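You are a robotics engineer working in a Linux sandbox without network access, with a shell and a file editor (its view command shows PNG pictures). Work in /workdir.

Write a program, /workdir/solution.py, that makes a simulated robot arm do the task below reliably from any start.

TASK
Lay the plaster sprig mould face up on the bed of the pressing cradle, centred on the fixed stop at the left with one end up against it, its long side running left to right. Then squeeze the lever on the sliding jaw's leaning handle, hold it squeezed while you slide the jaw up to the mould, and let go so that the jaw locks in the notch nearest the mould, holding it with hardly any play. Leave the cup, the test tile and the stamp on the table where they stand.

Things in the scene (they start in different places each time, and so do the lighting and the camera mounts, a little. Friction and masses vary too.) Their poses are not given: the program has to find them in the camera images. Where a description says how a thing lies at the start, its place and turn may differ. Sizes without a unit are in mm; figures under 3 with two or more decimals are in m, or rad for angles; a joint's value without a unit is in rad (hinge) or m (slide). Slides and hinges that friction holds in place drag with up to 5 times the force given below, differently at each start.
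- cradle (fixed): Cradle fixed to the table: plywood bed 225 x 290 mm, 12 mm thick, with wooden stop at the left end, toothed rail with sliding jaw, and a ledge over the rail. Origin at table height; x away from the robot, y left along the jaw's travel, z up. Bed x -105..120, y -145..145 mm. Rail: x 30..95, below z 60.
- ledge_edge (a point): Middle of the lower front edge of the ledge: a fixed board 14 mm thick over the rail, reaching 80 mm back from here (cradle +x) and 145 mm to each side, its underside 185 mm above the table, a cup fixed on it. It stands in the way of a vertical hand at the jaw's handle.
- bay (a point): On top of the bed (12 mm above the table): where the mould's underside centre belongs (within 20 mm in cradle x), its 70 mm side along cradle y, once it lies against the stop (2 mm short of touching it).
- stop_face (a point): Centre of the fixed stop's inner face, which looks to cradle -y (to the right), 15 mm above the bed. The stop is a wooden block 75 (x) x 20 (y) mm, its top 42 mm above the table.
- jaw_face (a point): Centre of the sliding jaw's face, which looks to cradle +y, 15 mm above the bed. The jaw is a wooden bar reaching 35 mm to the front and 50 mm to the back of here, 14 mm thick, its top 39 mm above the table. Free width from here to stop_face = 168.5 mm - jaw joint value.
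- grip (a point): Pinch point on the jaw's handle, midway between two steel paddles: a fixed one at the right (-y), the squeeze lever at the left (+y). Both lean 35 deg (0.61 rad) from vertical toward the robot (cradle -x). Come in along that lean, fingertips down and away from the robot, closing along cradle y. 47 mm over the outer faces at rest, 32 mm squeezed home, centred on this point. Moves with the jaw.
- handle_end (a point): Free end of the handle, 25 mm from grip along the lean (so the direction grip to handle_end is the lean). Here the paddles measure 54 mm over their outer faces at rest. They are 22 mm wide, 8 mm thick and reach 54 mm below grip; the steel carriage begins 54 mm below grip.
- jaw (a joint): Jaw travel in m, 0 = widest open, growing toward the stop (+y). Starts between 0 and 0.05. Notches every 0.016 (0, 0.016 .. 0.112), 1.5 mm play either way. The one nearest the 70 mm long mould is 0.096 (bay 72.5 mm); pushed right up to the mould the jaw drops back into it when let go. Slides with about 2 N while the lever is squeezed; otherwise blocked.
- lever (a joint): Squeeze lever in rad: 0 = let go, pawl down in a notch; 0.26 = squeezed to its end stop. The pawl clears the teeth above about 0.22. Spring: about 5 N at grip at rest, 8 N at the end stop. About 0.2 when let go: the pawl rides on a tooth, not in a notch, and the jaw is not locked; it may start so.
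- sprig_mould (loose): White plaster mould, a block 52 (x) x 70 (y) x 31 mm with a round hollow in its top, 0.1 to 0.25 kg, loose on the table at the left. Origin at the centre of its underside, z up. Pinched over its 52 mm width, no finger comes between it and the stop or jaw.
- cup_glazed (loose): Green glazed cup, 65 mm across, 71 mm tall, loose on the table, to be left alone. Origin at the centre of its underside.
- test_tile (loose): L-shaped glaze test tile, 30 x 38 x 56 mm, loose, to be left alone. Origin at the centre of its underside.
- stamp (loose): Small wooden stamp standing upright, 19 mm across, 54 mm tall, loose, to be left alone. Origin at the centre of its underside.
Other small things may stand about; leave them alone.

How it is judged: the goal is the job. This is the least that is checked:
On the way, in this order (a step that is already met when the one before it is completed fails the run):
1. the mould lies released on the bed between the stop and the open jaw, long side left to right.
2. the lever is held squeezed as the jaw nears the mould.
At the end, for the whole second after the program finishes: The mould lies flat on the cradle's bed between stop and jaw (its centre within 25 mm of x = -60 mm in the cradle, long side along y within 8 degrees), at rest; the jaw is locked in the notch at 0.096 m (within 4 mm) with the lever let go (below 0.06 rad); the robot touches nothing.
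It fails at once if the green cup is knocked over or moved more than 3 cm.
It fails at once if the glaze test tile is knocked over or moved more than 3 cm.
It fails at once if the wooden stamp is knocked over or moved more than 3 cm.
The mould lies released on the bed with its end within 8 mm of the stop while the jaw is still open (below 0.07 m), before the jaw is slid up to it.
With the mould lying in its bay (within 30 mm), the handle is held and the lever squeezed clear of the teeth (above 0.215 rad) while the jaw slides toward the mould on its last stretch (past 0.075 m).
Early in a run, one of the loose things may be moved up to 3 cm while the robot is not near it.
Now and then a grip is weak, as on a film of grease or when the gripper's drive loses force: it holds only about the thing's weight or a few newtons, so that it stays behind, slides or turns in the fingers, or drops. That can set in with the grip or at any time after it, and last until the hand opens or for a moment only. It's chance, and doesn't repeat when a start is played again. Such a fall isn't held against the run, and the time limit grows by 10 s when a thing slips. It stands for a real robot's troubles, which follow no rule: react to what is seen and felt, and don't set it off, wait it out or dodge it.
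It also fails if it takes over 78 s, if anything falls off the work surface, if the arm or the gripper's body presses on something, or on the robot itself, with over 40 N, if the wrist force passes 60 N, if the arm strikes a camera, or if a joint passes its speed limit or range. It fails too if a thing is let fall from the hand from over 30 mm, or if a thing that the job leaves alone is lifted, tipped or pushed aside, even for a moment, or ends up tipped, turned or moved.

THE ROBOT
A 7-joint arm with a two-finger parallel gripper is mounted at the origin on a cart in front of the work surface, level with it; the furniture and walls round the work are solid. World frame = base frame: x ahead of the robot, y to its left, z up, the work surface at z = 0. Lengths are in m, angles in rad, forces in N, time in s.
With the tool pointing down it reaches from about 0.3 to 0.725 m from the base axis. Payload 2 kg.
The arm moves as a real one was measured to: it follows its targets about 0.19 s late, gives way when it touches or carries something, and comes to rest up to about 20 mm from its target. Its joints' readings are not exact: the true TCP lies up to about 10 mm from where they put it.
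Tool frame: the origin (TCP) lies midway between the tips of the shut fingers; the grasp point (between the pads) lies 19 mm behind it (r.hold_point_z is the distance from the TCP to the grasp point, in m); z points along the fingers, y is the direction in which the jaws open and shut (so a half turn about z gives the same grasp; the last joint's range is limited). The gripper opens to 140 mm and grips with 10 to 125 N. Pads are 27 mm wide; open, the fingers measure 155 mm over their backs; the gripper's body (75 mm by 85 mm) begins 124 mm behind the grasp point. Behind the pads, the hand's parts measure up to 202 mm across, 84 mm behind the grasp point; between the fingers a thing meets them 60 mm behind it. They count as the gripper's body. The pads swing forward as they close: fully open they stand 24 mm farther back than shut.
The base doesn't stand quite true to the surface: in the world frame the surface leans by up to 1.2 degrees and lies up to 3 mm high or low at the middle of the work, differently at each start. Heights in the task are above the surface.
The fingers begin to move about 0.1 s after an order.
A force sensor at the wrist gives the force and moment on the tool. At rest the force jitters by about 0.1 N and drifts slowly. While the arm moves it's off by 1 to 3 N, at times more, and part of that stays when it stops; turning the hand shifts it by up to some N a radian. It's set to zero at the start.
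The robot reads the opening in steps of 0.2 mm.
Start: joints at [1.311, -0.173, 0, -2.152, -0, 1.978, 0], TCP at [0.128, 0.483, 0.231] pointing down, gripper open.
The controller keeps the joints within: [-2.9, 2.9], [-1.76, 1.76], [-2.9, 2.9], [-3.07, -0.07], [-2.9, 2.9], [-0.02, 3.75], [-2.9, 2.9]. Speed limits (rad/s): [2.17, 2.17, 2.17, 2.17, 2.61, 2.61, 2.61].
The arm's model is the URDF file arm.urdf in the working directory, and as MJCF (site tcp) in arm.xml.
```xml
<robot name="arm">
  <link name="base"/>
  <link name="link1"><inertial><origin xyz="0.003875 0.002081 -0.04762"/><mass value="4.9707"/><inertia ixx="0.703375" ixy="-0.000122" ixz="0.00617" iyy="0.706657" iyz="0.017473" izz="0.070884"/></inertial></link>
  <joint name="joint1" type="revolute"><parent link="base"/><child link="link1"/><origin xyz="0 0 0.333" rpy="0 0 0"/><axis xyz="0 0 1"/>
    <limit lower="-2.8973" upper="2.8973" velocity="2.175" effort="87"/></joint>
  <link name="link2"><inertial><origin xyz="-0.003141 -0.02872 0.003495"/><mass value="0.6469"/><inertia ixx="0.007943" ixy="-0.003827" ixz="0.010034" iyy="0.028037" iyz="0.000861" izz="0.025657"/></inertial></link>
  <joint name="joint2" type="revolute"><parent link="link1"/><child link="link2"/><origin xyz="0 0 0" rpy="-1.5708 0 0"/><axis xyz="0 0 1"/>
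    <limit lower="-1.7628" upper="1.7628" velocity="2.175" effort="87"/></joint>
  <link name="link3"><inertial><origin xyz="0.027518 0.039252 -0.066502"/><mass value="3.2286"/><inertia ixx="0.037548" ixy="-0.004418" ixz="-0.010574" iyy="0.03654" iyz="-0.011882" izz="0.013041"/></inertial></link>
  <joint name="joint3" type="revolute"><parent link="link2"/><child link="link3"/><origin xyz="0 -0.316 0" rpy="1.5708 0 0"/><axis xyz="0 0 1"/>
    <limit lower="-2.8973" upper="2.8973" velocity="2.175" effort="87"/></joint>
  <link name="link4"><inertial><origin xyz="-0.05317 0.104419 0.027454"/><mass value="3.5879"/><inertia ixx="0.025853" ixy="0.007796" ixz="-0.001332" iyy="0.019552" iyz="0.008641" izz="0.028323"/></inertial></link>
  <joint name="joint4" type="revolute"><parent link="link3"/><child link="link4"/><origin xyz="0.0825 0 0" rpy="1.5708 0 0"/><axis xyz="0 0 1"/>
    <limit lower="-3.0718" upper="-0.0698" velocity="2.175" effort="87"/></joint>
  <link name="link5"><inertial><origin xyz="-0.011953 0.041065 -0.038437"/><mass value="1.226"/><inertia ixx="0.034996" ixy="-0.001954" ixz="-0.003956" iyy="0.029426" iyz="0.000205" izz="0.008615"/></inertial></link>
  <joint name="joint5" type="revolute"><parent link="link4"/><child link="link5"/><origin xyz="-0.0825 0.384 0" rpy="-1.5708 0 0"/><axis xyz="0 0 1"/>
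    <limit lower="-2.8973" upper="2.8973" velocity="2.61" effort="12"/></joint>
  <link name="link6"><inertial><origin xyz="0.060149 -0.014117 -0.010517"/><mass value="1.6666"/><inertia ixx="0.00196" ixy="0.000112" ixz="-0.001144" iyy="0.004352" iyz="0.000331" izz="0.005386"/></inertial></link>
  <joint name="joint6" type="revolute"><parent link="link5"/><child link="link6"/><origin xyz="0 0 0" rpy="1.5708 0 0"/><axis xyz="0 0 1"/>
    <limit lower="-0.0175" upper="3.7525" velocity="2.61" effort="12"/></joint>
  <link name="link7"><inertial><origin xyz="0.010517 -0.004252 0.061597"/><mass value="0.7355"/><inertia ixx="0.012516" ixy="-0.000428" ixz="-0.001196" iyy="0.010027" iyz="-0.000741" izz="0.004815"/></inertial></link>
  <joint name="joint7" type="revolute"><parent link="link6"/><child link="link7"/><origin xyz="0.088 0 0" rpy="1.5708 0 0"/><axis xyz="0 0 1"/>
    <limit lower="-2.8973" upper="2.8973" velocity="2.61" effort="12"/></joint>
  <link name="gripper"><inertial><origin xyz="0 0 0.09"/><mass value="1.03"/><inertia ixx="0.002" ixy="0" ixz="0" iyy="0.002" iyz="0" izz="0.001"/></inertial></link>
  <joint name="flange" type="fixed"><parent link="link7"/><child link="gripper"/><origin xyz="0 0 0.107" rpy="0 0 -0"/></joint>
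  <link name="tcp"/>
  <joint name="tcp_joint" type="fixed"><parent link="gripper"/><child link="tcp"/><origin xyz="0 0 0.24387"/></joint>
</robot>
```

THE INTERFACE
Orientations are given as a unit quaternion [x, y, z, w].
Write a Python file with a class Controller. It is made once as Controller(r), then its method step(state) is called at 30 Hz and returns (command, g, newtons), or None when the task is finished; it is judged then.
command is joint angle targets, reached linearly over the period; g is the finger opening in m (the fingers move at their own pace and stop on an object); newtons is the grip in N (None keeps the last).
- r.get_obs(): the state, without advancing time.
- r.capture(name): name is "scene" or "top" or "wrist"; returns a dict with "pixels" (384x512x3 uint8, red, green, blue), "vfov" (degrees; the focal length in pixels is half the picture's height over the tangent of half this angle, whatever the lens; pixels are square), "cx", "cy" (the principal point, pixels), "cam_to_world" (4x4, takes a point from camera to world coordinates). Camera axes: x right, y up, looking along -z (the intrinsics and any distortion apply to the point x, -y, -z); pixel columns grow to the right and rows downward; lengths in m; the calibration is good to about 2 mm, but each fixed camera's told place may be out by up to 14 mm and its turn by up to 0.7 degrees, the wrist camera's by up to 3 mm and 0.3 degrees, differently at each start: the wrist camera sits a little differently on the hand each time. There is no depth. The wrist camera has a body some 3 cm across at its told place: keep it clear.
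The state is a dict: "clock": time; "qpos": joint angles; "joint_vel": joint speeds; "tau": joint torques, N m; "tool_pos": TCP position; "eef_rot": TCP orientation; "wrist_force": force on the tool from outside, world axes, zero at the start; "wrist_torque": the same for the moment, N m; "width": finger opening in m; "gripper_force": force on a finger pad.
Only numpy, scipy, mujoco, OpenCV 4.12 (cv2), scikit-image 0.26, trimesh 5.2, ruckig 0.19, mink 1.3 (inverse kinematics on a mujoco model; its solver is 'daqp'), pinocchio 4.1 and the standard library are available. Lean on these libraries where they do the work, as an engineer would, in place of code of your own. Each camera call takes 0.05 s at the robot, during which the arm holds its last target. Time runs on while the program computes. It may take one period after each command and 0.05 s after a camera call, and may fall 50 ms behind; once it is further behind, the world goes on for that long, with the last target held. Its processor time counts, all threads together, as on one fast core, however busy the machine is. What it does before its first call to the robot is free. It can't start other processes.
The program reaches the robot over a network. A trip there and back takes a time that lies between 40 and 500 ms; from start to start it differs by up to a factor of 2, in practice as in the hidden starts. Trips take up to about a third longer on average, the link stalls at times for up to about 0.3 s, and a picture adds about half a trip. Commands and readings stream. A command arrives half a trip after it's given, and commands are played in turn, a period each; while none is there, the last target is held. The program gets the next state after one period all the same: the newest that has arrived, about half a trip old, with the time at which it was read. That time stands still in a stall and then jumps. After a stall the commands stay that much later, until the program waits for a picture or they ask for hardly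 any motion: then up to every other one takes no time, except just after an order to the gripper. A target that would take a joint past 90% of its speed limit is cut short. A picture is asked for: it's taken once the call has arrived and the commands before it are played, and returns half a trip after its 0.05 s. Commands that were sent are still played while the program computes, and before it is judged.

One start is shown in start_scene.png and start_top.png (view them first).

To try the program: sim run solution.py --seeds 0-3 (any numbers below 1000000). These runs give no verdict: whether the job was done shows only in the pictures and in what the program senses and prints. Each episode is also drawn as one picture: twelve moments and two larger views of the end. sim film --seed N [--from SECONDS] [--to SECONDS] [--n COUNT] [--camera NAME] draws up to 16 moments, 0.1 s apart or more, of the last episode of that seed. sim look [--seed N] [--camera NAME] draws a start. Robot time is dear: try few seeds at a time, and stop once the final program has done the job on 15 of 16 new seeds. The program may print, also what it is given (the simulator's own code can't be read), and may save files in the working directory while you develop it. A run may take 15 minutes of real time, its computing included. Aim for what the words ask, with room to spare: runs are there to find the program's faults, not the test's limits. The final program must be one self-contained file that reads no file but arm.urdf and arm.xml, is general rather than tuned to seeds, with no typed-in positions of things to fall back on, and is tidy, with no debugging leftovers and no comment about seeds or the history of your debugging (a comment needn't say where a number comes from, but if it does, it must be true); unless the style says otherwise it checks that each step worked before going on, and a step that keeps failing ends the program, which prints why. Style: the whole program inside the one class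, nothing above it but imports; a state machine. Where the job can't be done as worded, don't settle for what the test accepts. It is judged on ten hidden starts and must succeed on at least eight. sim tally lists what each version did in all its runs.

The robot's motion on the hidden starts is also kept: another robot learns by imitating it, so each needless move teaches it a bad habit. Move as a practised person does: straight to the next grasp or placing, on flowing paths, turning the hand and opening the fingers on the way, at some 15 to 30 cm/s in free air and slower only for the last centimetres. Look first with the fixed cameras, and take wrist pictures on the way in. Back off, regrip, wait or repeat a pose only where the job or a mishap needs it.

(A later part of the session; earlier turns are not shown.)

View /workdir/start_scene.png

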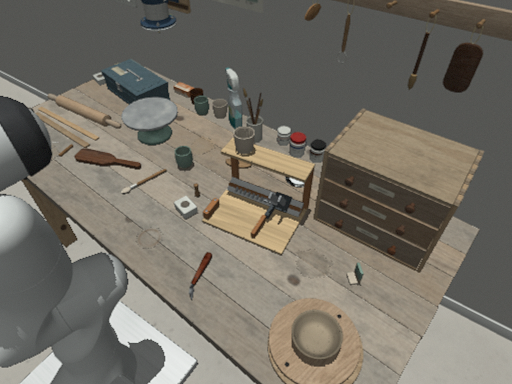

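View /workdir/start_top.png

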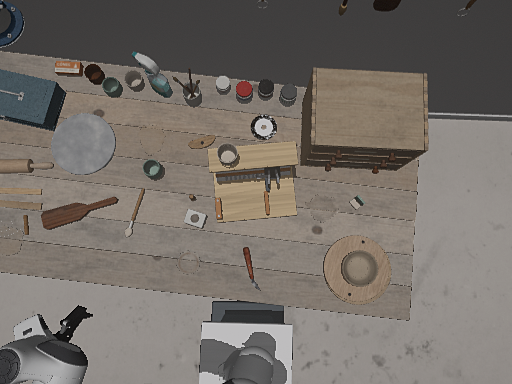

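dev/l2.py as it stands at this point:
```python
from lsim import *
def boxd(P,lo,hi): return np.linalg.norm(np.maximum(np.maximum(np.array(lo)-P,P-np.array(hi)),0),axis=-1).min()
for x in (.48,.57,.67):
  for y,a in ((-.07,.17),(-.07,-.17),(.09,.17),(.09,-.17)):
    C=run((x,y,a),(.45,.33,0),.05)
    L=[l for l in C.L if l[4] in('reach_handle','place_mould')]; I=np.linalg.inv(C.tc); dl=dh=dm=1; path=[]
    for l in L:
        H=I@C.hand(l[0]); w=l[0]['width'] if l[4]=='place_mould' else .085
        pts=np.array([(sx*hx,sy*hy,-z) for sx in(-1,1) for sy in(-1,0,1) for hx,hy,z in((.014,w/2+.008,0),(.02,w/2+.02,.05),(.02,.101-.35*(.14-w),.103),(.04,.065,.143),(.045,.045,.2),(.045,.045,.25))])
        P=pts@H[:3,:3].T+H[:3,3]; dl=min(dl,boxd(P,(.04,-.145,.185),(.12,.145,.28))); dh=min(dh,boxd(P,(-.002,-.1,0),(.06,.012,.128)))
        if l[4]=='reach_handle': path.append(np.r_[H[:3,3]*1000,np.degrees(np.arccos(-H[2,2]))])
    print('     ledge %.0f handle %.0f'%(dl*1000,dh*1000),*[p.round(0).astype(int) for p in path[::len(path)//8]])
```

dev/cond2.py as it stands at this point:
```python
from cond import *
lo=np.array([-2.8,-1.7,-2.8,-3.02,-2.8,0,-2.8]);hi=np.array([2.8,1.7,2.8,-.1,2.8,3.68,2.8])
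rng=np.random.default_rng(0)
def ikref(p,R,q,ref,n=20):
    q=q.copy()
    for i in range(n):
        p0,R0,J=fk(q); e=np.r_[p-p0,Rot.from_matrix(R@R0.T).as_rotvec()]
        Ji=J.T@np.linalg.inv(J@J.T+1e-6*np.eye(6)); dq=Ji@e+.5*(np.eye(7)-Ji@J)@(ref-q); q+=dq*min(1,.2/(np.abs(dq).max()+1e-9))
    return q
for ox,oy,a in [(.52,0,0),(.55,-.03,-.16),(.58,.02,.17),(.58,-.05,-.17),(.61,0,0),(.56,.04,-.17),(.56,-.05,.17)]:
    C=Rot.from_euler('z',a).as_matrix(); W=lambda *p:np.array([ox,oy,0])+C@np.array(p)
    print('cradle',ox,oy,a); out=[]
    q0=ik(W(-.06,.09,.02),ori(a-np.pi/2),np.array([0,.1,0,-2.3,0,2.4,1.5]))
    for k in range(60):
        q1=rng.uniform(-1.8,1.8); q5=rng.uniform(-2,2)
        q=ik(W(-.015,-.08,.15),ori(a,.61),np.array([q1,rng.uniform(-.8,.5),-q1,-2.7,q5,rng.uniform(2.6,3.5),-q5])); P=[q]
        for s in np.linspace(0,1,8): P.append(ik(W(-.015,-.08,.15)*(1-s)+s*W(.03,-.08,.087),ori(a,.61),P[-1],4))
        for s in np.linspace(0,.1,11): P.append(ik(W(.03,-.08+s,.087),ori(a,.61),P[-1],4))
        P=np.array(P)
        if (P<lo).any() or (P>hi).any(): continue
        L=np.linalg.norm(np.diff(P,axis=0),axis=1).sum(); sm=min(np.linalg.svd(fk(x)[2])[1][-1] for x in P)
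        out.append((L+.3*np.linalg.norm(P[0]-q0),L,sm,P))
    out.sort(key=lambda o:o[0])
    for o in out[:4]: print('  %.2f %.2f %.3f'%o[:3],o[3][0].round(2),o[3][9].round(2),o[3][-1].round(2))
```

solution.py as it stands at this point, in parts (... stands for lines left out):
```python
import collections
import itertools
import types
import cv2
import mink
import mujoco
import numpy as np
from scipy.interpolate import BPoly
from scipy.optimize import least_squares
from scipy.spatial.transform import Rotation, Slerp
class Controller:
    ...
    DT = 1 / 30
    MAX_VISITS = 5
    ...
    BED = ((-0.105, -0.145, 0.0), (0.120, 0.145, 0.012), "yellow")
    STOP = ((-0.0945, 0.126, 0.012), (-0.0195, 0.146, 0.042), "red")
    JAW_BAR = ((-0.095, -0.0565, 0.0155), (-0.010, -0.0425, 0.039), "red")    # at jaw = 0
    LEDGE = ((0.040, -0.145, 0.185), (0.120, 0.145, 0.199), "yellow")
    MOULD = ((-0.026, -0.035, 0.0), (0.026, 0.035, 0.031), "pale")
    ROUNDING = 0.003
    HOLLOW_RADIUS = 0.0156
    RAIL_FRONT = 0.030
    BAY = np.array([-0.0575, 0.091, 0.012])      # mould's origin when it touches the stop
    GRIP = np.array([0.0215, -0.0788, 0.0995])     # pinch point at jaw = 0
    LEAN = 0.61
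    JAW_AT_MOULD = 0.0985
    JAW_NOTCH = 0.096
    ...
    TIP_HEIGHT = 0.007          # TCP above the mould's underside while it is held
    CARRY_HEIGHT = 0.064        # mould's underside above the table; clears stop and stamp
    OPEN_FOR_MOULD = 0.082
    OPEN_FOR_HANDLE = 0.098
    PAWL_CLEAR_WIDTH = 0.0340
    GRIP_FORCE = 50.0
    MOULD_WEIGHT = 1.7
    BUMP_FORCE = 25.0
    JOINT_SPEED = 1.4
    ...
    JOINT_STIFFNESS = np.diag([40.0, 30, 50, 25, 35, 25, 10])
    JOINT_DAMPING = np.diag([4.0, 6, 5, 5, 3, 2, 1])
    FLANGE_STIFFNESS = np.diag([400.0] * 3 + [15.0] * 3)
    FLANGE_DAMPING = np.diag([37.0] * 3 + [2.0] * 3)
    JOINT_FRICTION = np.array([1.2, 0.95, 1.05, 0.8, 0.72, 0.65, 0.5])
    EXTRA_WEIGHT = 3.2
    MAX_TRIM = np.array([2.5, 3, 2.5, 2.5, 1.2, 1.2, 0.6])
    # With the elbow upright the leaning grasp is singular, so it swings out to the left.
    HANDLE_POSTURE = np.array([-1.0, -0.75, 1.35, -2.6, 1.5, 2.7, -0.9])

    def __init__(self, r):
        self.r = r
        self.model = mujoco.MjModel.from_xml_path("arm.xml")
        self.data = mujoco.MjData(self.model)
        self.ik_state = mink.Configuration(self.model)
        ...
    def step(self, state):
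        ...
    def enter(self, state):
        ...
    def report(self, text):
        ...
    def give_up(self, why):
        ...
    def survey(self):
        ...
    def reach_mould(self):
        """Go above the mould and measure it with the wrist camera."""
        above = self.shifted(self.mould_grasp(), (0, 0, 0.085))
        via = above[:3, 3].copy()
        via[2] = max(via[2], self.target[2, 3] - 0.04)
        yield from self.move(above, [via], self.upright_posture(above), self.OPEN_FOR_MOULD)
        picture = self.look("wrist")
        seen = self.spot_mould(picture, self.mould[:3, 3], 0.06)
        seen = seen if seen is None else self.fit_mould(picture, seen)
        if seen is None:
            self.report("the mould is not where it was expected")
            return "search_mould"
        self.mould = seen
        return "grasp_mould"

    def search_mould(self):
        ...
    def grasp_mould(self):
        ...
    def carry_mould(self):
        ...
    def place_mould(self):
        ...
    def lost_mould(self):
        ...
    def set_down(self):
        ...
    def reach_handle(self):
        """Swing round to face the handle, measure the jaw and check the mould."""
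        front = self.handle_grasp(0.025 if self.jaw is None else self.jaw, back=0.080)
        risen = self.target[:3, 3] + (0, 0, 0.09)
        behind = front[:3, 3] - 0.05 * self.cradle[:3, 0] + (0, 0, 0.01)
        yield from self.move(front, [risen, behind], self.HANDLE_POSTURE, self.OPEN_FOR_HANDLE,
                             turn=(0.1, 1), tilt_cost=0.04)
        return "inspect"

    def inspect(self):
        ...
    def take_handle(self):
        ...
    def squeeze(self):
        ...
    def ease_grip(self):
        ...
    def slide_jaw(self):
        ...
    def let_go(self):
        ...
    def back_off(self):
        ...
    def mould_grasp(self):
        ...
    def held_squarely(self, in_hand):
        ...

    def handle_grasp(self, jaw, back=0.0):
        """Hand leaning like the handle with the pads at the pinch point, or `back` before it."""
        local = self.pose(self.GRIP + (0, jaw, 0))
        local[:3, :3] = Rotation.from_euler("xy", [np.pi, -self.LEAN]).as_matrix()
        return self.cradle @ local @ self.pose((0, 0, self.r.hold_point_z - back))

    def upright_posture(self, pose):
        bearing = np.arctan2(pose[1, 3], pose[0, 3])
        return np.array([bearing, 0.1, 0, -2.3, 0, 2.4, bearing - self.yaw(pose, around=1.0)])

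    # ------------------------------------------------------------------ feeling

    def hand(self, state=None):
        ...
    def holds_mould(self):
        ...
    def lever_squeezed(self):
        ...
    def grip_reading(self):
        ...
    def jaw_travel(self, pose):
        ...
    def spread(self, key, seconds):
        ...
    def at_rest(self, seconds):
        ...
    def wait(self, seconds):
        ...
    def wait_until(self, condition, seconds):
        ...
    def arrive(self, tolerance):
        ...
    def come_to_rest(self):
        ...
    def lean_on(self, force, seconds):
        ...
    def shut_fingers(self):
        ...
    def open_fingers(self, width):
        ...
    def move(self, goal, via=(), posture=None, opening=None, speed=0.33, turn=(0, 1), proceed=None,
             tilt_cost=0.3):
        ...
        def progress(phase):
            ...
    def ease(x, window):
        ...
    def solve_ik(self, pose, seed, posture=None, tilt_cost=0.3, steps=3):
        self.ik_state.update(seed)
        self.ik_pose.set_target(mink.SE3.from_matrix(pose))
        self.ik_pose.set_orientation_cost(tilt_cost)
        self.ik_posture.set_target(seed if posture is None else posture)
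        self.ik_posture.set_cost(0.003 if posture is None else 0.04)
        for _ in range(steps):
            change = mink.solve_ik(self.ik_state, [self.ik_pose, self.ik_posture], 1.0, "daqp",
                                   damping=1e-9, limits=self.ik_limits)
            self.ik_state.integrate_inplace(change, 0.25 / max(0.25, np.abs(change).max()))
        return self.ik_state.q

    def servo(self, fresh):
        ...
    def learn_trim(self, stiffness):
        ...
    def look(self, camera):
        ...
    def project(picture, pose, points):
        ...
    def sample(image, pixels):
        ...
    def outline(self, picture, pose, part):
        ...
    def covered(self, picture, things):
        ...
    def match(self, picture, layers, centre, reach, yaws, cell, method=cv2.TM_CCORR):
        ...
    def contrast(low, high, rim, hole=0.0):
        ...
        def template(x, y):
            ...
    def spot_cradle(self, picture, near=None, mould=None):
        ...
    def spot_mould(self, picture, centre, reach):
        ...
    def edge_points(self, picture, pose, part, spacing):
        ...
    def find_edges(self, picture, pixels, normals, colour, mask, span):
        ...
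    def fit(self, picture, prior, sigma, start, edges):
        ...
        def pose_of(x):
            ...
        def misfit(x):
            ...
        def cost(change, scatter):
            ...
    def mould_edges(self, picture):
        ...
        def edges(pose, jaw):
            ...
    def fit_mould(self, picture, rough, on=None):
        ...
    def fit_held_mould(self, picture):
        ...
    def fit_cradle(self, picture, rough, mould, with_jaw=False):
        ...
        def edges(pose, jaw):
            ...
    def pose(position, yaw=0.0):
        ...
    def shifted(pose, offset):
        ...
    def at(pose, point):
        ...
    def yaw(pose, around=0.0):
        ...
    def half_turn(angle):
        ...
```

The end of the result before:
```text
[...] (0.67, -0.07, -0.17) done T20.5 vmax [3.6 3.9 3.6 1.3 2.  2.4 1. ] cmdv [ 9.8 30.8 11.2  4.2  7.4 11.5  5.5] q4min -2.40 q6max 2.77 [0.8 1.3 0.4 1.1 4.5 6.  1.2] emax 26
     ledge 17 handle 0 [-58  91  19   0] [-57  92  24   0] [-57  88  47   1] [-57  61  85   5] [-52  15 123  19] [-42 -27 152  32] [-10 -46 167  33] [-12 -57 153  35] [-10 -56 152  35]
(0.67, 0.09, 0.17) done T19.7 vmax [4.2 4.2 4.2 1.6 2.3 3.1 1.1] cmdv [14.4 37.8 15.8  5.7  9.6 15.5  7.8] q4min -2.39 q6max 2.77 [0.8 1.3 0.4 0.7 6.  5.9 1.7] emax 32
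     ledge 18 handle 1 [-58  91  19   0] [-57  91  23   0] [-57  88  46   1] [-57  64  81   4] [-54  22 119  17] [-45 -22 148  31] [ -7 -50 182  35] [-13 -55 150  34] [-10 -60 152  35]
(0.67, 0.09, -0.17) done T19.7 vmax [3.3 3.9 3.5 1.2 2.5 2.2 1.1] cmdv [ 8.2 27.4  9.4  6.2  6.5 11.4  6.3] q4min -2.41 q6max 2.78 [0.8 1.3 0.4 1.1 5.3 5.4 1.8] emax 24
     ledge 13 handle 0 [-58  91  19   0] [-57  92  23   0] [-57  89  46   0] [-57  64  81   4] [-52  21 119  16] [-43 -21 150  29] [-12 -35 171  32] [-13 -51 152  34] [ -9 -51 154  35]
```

```bash
cd /workdir; python - <<'E'
s=open('solution.py').read()
s=s.replace("        self.ik_posture.set_cost(0.003 if posture is None else 0.04)\n","        cost = 0.003 if posture is None else 0.04\n        self.ik_posture.set_cost(cost)\n")
s=s.replace("damping=1e-9","damping=2 * cost ** 2")
s=s.replace('''        risen = self.target[:3, 3] + (0, 0, 0.09)
        behind = front[:3, 3] - 0.05 * self.cradle[:3, 0] + (0, 0, 0.01)
        yield from self.move(front, [risen, behind], self.HANDLE_POSTURE, self.OPEN_FOR_HANDLE,
''','''        back = -self.cradle[:3, 0]
        via = [self.target[:3, 3] + (0, 0, 0.08), self.target[:3, 3] + (0, 0, 0.14) + 0.04 * back,
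               front[:3, 3] + (0, 0, 0.03) + 0.05 * back]
        yield from self.move(front, via, self.handle_posture(front), self.OPEN_FOR_HANDLE,
''')
s=s.replace('''    def upright_posture(self, pose):''','''    def handle_posture(self, pose):
        """The shoulder can swing the elbow out in two ways; take the nearer."""
        one = self.solve_ik(pose, self.HANDLE_POSTURE, steps=30)
        other = one * (1, -1, 1, 1, 1, 1, 1) + (np.pi, 0, -np.pi, 0, 0, 0, 0)
        return min(one, other, key=lambda q: np.linalg.norm(q - self.q))

    def upright_posture(self, pose):''')
open('solution.py','w').write(s)
E
sed -i 's/for x in (.48,.57,.67)/for x in (.48,.57,.61,.64,.68)/' dev/l2.py; cd dev; python l2.py | grep -v inspect
```

```text
(0.48, -0.07, 0.17) done T19.3 vmax [1.3 1.1 0.9 0.7 1.4 0.9 0.8] cmdv [1.4 1.7 1.1 0.8 1.5 1.2 1. ] q4min -2.89 q6max 2.68 [0.8 1.3 0.4 1.2 0.1 5.9 1.9] emax 9
     ledge 23 handle 27 [-58  91  19   0] [-57  92  24   0] [-58  91  52   1] [-65  80  97   4] [-68  44 141  13] [-55  -9 163  24] [-32 -44 160  31] [-17 -54 152  34] [-14 -54 150  35]
(0.48, -0.07, -0.17) done T19.2 vmax [1.2 0.8 1.  0.5 1.5 0.6 0.8] cmdv [1.2 1.2 1.1 0.8 1.5 0.9 1.1] q4min -2.93 q6max 2.65 [0.8 1.3 0.4 1.4 0.4 4.3 0.9] emax 10
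     ledge 22 handle 27 [-59  92  19   0] [-57  92  23   0] [-58  92  49   1] [-64  82  92   4] [-68  52 136  12] [-58   3 162  23] [-36 -37 162  31] [-20 -53 153  34] [-14 -53 150  35]
(0.48, 0.09, 0.17) done T18.2 vmax [1.2 0.9 1.  1.1 1.5 0.6 0.8] cmdv [1.2 1.5 1.1 1.8 1.5 1.  1.2] q4min -2.91 q6max 2.59 [0.8 1.3 0.4 2.4 0.2 6.  0.8] emax 10
     ledge 22 handle 27 [-58  92  19   0] [-57  92  23   0] [-58  93  48   1] [-63  83  88   3] [-68  56 132  11] [-60   9 161  21] [-39 -33 163  30] [-22 -52 154  34] [-14 -54 150  35]
(0.48, 0.09, -0.17) done T17.7 vmax [1.3 1.2 1.3 0.7 1.5 0.8 0.8] cmdv [1.3 2.1 1.3 0.9 1.5 1.5 1.5] q4min -2.95 q6max 2.60 [0.8 1.3 0.4 2.5 0.3 5.7 0.2] emax 11
     ledge 22 handle 27 [-58  92  19   0] [-57  92  23   0] [-59  93  48   1] [-64  85  89   3] [-69  56 133  10] [-62  13 164  20] [-41 -28 164  29] [-23 -52 154  34] [-14 -54 150  35]
(0.57, -0.07, 0.17) done T19.3 vmax [1.4 1.5 1.1 0.4 1.3 1.3 0.8] cmdv [1.4 2.3 1.1 0.7 1.3 1.7 1.1] q4min -2.63 q6max 3.17 [0.8 1.3 0.4 1.3 0.9 5.3 2.4] emax 11
     ledge 23 handle 28 [-57  91  19   0] [-57  92  23   0] [-58  91  51   1] [-65  80  94   4] [-71  48 138  13] [-57  -4 162  24] [-35 -42 161  31] [-19 -53 153  34] [-14 -53 150  35]
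(0.57, -0.07, -0.17) done T19.2 vmax [1.4 0.7 1.2 0.5 1.5 0.4 0.8] cmdv [1.5 0.7 1.3 0.7 1.5 0.7 0.8] q4min -2.67 q6max 2.70 [0.8 1.3 0.4 0.9 0.6 4.6 1.3] emax 10
     ledge 22 handle 27 [-58  91  19   0] [-57  92  24   0] [-58  93  52   1] [-65  81  96   4] [-68  45 141  14] [-54  -5 166  25] [-32 -42 162  32] [-17 -53 152  34] [-14 -53 150  35]
(0.57, 0.09, 0.17) done T18.0 vmax [1.5 0.6 1.2 0.5 1.5 0.7 1.4] cmdv [1.5 1.6 1.3 0.7 1.5 1.3 2. ] q4min -2.64 q6max 2.64 [0.8 1.3 0.4 3.  0.6 4.4 1.3] emax 10
     ledge 22 handle 27 [-58  91  19   0] [-57  92  23   0] [-58  93  49   1] [-64  83  91   4] [-69  52 135  13] [-59   4 163  23] [-37 -36 165  31] [-20 -52 154  34] [-14 -53 150  35]
(0.57, 0.09, -0.17) done T18.2 vmax [1.5 1.  1.5 0.8 1.5 0.5 0.8] cmdv [1.6 1.1 1.5 1.1 1.6 0.8 0.8] q4min -2.68 q6max 2.68 [0.8 1.3 0.4 0.6 0.7 4.4 0.1] emax 10
     ledge 22 handle 27 [-58  91  19   0] [-57  92  24   0] [-59  92  53   1] [-66  81  99   5] [-67  42 144  14] [-54  -5 171  25] [-31 -41 163  32] [-17 -53 152  34] [-14 -53 150  35]
(0.61, -0.07, 0.17) done T19.4 vmax [1.4 1.2 1.1 0.3 1.1 1.  0.8] cmdv [1.4 1.7 1.1 0.4 1.1 1.2 0.9] q4min -2.54 q6max 3.21 [0.8 1.3 0.4 1.1 0.4 4.4 1.6] emax 10
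     ledge 23 handle 27 [-57  91  19   0] [-57  92  23   0] [-58  92  50   1] [-65  81  93   4] [-71  49 136  12] [-58  -2 161  23] [-36 -41 162  30] [-20 -53 152  34] [-14 -54 150  35]
(0.61, -0.07, -0.17) done T19.8 vmax [2.9 2.7 2.8 1.6 2.1 2.4 0.9] cmdv [5.5 7.9 3.8 4.7 3.  5.  1.8] q4min -2.53 q6max 2.71 [0.8 1.3 0.4 0.7 0.5 5.6 1. ] emax 26
     ledge 22 handle 20 [-58  91  19   0] [-57  92  24   0] [-59  92  53   1] [-65  79  98   4] [-66  42 141  16] [-53 -13 155  30] [-29 -29 159  30] [-20 -58 150  34]
(0.61, 0.09, 0.17) done T18.6 vmax [2.5 2.4 2.5 1.3 1.8 1.9 1.1] cmdv [4.7 6.7 3.1 3.5 2.7 3.6 1.9] q4min -2.50 q6max 2.64 [0.8 1.3 0.4 0.9 2.7 5.8 1.1] emax 20
     ledge 22 handle 22 [-58  91  19   0] [-57  92  24   0] [-59  92  54   1] [-66  79 100   4] [-66  40 142  17] [-53 -15 155  31] [-27 -35 159  29] [-20 -56 150  34]
(0.61, 0.09, -0.17) done T18.9 vmax [3.2 3.3 3.3 2.1 2.4 2.5 1.1] cmdv [ 6.5 10.8  4.9  6.4  3.9  6.1  1.9] q4min -2.56 q6max 2.68 [0.8 1.3 0.4 1.  0.5 5.3 0.3] emax 32
     ledge 22 handle 19 [-58  91  19   0] [-57  92  23   0] [-58  92  49   1] [-64  84  90   2] [-68  55 132  10] [-58   3 154  21] [-38 -35 157  24] [-24 -52 155  35] [-14 -57 150  35]
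(0.64, -0.07, 0.17) done T19.5 vmax [1.3 1.  1.6 0.4 1.2 0.6 0.8] cmdv [1.4 1.3 1.6 0.7 1.3 0.7 0.8] q4min -2.40 q6max 2.51 [0.8 1.3 0.4 1.2 1.1 4.6 2.6] emax 10
     ledge 23 handle 27 [-57  91  19   0] [-57  91  23   0] [-58  92  49   1] [-65  82  89   3] [-69  54 132  12] [-61   4 157  26] [-43 -38 154  31] [-21 -53 152  33] [-13 -54 151  35]
(0.64, -0.07, -0.17) done T19.9 vmax [2.2 2.2 2.3 1.1 1.8 1.8 0.8] cmdv [3.8 5.7 2.7 3.  2.4 3.2 1.5] q4min -2.43 q6max 2.65 [0.8 1.3 0.4 0.9 6.5 5.6 0.9] emax 16
     ledge 22 handle 24 [-58  91  19   0] [-57  92  24   0] [-58  92  52   1] [-65  81  96   3] [-67  46 138  13] [-54  -9 157  27] [-33 -50 157  27] [-19 -54 152  34] [-15 -61 150  35]
(0.64, 0.09, 0.17) done T18.7 vmax [1.9 1.8 1.9 0.9 1.6 1.3 1. ] cmdv [2.7 3.8 2.2 1.9 2.  2.2 1.1] q4min -2.40 q6max 2.62 [0.8 1.3 0.4 0.6 5.3 5.5 1.1] emax 12
     ledge 22 handle 25 [-58  91  19   0] [-57  92  24   0] [-59  92  53   1] [-65  80  97   3] [-67  44 140  14] [-54 -11 158  28] [-35 -50 152  28] [-17 -52 153  34] [-16 -58 149  35]
(0.64, 0.09, -0.17) done T19.2 vmax [2.6 2.7 2.8 1.6 2.1 2.1 0.9] cmdv [4.9 8.4 3.6 4.3 3.3 3.9 2.1] q4min -2.46 q6max 2.66 [0.8 1.3 0.4 1.  6.5 5.9 1.5] emax 23
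     ledge 22 handle 21 [-58  91  19   0] [-57  92  24   0] [-59  92  52   1] [-65  82  96   3] [-68  47 138  11] [-54 -10 156  20] [-38 -29 156  29] [-19 -62 152  35] [-12 -61 151  35]
(0.68, -0.07, 0.17) done T19.6 vmax [1.1 0.9 1.6 0.4 1.3 0.4 0.8] cmdv [1.2 1.1 1.6 0.5 1.4 0.4 0.8] q4min -2.28 q6max 2.48 [0.8 1.3 0.4 1.1 1.1 4.6 1.1] emax 10
     ledge 23 handle 27 [-57  91  19   0] [-57  91  23   0] [-58  92  50   1] [-65  82  91   2] [-70  52 133  11] [-62   0 156  24] [-43 -42 151  29] [-20 -53 152  33] [-13 -54 151  35]
(0.68, -0.07, -0.17) done T19.9 vmax [1.6 1.6 1.8 0.7 1.6 0.9 0.8] cmdv [1.9 2.7 1.9 1.3 1.8 1.2 0.8] q4min -2.30 q6max 2.59 [0.8 1.3 0.4 1.1 1.7 4.3 0.8] emax 13
     ledge 22 handle 24 [-58  91  19   0] [-57  92  23   0] [-58  92  50   1] [-64  83  92   2] [-69  52 133  10] [-59   0 156  22] [-44 -50 148  25] [-19 -48 155  34] [-15 -54 150  35]
(0.68, 0.09, 0.17) done T18.7 vmax [1.4 1.3 1.7 0.8 1.4 0.7 0.8] cmdv [1.5 1.9 1.7 1.  1.5 0.7 0.9] q4min -2.28 q6max 2.55 [0.8 1.3 0.4 0.9 1.9 6.  1.2] emax 12
     ledge 22 handle 26 [-58  91  19   0] [-57  91  23   0] [-58  92  50   1] [-65  83  91   2] [-69  53 133  11] [-60   1 156  23] [-43 -46 148  26] [-19 -52 155  33] [-14 -52 151  35]
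(0.68, 0.09, -0.17) done T19.2 vmax [2.  2.  2.1 1.2 1.7 1.3 0.8] cmdv [2.7 4.3 2.4 2.1 2.2 1.8 0.9] q4min -2.33 q6max 2.62 [0.8 1.3 0.4 1.2 1.  6.  1.5] emax 10
     ledge 21 handle 23 [-58  91  19   0] [-57  92  23   0] [-58  92  49   1] [-64  84  90   2] [-70  55 131   7] [-59   3 155  16] [-41 -50 152  22] [-23 -46 154  34] [-15 -57 150  35]
```

```bash
cd /workdir; python - <<'E'
s=open('solution.py').read()
a=s.index('    def handle_posture'); b=s.index('    def upright_posture')
s=s[:a]+s[b:]
s=s.replace("self.handle_posture(front)","self.HANDLE_POSTURE").replace("[-1.0, -0.75, 1.35, -2.6, 1.5, 2.7, -0.9]","[1.9, 0.8, -1.6, -2.6, 1.5, 2.6, -0.9]")
s=s.replace("return np.array([bearing, 0.1, 0, -2.3, 0, 2.4, bearing - self.yaw(pose, around=1.0)])","wrist = bearing - self.yaw(pose, around=1.0) - 0.35\n        return np.array([1.45, 0.55, bearing - 1.35, -2.3, 0.6, 2.3, wrist])")
s=s.replace("self.upright_posture(above), self.OPEN_FOR_MOULD)","self.upright_posture(above), self.OPEN_FOR_MOULD,\n                             tilt_cost=0.04)")
open('solution.py','w').write(s)
s=open('dev/l2.py').read()
s=s.replace("C=run((x,y,a),(.45,.33,0),.05)","C=run((x,y,a),(rng.uniform(.37,.6),rng.uniform(.17,.42),rng.uniform(-1,1)),rng.choice([0,.05])); q=np.array([l[0]['qpos'] for l in C.L]); print('    ',C.tm[:2,3],q.min(0).round(1),q.max(0).round(1))").replace("for x in","rng=np.random.default_rng(0)\nfor x in",1).replace("(.48,.57,.61,.64,.68)","(.48,.55,.61,.67)").replace(",*[p.round(0).astype(int) for p in path[::len(path)//8]]","")
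open('dev/l2.py','w').write(s)
E
cd dev; python l2.py | grep -v inspect
```

```text
(0.48, -0.07, 0.17) done T20.8 vmax [0.7 0.7 1.1 0.6 1.4 0.9 1.5] cmdv [0.8 1.2 1.1 0.7 1.4 1.1 1.6] q4min -2.88 q6max 2.42 [0.8 0.9 1.1 1.6 1.2 5.8 1.6] emax 9
     [0.5165 0.2374] [ 1.3 -0.2 -2.3 -2.9 -0.   1.9 -2.3] [ 2.2  1.   0.  -2.1  1.8  2.4 -0. ]
     ledge 17 handle 25
(0.48, -0.07, -0.17) done T20.1 vmax [0.9 1.2 1.2 1.1 1.6 1.1 1.1] cmdv [1.1 1.5 1.3 1.4 1.5 1.3 1.5] q4min -2.91 q6max 2.56 [0.8 0.6 1.5 1.  0.9 4.3 0.7] emax 10
     [0.5571 0.3982] [ 1.2 -0.2 -2.2 -2.9 -0.   2.  -1.9] [ 2.1  1.1  0.  -1.6  1.9  2.6 -0. ]
     ledge 14 handle 25
(0.48, 0.09, 0.17) done T21.8 vmax [4.  4.3 4.4 2.6 2.3 1.8 1.3] cmdv [ 7.4 11.1  6.3  9.4  3.6  6.1  2.3] q4min -2.90 q6max 2.57 [0.8 0.7 1.  1.3 4.7 4.7 0.7] emax 29
     [0.5378 0.3059] [ 1.2 -0.3 -2.1 -2.9 -0.2  1.8 -2.3] [ 2.4  1.1  0.  -1.9  1.9  2.6 -0. ]
     ledge 1 handle 20
(0.48, 0.09, -0.17) done T18.2 vmax [3.1 3.6 3.5 2.3 2.1 1.4 1.4] cmdv [5.4 8.2 5.1 6.5 3.2 4.4 2. ] q4min -2.94 q6max 2.53 [0.8 1.  0.8 1.4 0.9 5.7 0.4] emax 24
     [0.3706 0.3844] [ 1.3 -0.2 -2.  -2.9 -0.   1.9 -1.2] [ 2.5  1.3  0.  -2.2  1.8  2.5  0.1]
     ledge 0 handle 20
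(0.55, -0.07, 0.17) done T19.5 vmax [0.9 0.6 1.2 0.8 1.5 1.  1.2] cmdv [1.  1.1 1.4 1.1 1.5 1.4 1.5] q4min -2.68 q6max 2.45 [0.8 0.7 1.1 1.9 2.1 4.7 1.9] emax 10
     [0.5378 0.2139] [ 1.2 -0.2 -2.1 -2.7 -0.   1.9 -2.4] [ 1.9  0.8  0.  -2.   1.8  2.4 -0. ]
     ledge 15 handle 25
(0.55, -0.07, -0.17) done T19.0 vmax [1.3 1.7 1.9 1.5 1.7 1.3 1.5] cmdv [1.8 3.1 2.3 2.5 2.  1.7 1.6] q4min -2.70 q6max 2.59 [0.8 0.9 0.9 1.2 0.9 4.4 0.7] emax 10
     [0.4389 0.2757] [ 1.3 -0.2 -2.  -2.7 -0.1  2.  -1.8] [ 1.9  0.9  0.  -2.2  1.8  2.6 -0. ]
     ledge 11 handle 23
(0.55, 0.09, 0.17) done T18.2 vmax [1.9 2.3 2.5 1.6 1.9 1.2 1. ] cmdv [3.  4.6 3.2 3.7 2.4 2.4 1.3] q4min -2.68 q6max 2.55 [0.8 0.9 0.6 1.4 0.8 4.5 0.4] emax 11
     [0.3986 0.3377] [ 1.3 -0.2 -2.  -2.7 -0.1  1.9 -1.7] [ 2.1  1.   0.  -2.2  1.8  2.5 -0. ]
     ledge 12 handle 20
(0.55, 0.09, -0.17) done T18.3 vmax [2.3 2.8 2.9 2.1 2.  1.7 1.5] cmdv [4.1 6.8 3.9 5.  2.9 3.3 2. ] q4min -2.74 q6max 2.60 [0.8 0.8 0.8 1.4 2.  4.6 0.3] emax 15
     [0.4582 0.4193] [ 1.3 -0.2 -2.  -2.7 -0.   2.  -2.1] [ 2.2  1.1  0.  -1.9  1.7  2.6 -0. ]
     ledge 11 handle 21
(0.61, -0.07, 0.17) done T18.6 vmax [1.  0.6 1.4 0.8 1.6 1.2 1.1] cmdv [1.2 1.5 1.6 1.2 1.8 1.6 1.4] q4min -2.50 q6max 2.52 [0.8 0.7 0.9 1.7 1.1 4.9 2.9] emax 10
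     [0.5277 0.3326] [ 1.1 -0.2 -1.8 -2.5 -0.   2.  -2.2] [ 1.6  0.7  0.  -1.9  1.7  2.5 -0. ]
     ledge 19 handle 24
(0.61, -0.07, -0.17) done T19.2 vmax [1.3 1.3 2.  1.4 1.8 1.7 1.2] cmdv [1.9 3.5 2.4 2.4 2.2 2.2 1.6] q4min -2.53 q6max 2.62 [0.8 1.  0.7 1.4 0.8 5.1 0.6] emax 10
     [0.4011 0.3504] [ 1.1 -0.2 -1.9 -2.5 -0.   2.  -1.8] [ 1.7  0.9  0.  -2.   1.8  2.6 -0. ]
     ledge 16 handle 25
(0.61, 0.09, 0.17) done T18.3 vmax [1.4 1.5 2.  1.3 1.8 1.5 1.5] cmdv [2.1 3.3 2.3 2.2 2.2 2.  2. ] q4min -2.49 q6max 2.58 [0.8 0.9 0.7 1.7 1.7 5.4 0.4] emax 11
     [0.4414 0.2915] [ 1.3 -0.2 -1.9 -2.5 -0.1  2.  -2. ] [ 1.9  0.8  0.  -2.   1.8  2.6 -0. ]
     ledge 18 handle 24
(0.61, 0.09, -0.17) done T17.5 vmax [1.9 2.  2.6 1.9 2.  1.9 1.4] cmdv [3.2 6.2 3.2 3.5 2.8 3.  2.3] q4min -2.56 q6max 2.63 [0.8 0.9 0.9 2.9 5.5 5.2 1.3] emax 11
     [0.4523 0.3129] [ 1.2 -0.2 -1.8 -2.6 -0.   2.  -1.5] [ 2.   1.   0.  -1.8  1.7  2.6 -0. ]
     ledge 16 handle 25
(0.67, -0.07, 0.17) done T19.0 vmax [0.7 0.5 1.1 0.6 1.6 0.9 1.5] cmdv [0.8 1.2 1.2 0.7 1.8 1.1 1.8] q4min -2.31 q6max 2.43 [0.8 0.9 1.1 1.7 1.2 4.8 1. ] emax 10
     [0.5067 0.2545] [ 0.9 -0.2 -1.6 -2.3 -0.   2.  -2.2] [ 1.5  0.8  0.  -2.   1.7  2.4 -0. ]
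     ledge 22 handle 26
(0.67, -0.07, -0.17) done T18.6 vmax [1.  0.8 1.5 1.2 1.7 1.5 1.5] cmdv [1.3 2.3 1.8 1.4 1.9 1.6 1.6] q4min -2.34 q6max 2.58 [0.8 0.9 0.8 1.4 1.  4.4 0.8] emax 11
     [0.4222 0.3258] [ 0.9 -0.2 -1.7 -2.3 -0.1  2.  -1.8] [ 1.5  0.9  0.  -1.7  1.7  2.6 -0. ]
     ledge 19 handle 26
(0.67, 0.09, 0.17) done T18.7 vmax [0.9 0.9 1.5 0.9 1.7 1.2 1.4] cmdv [1.2 2.1 1.7 1.1 1.9 1.2 1.6] q4min -2.31 q6max 2.55 [0.8 0.8 1.5 1.  1.1 4.5 1.1] emax 11
     [0.5615 0.3668] [ 1.1 -0.2 -1.6 -2.3 -0.   2.  -1.9] [ 1.7  0.9  0.  -1.7  1.7  2.5 -0. ]
     ledge 20 handle 26
(0.67, 0.09, -0.17) done T18.4 vmax [1.5 1.3 1.9 1.4 1.6 1.5 1.5] cmdv [1.9 3.4 2.2 1.9 2.  1.8 1.6] q4min -2.53 q6max 2.60 [0.8 1.1 0.6 1.5 1.5 4.5 1.3] emax 10
     [0.3835 0.254 ] [ 1.  -0.3 -1.7 -2.5 -0.2  2.  -1.5] [ 1.7  1.   0.  -1.5  1.6  2.6 -0. ]
     ledge 18 handle 28
```

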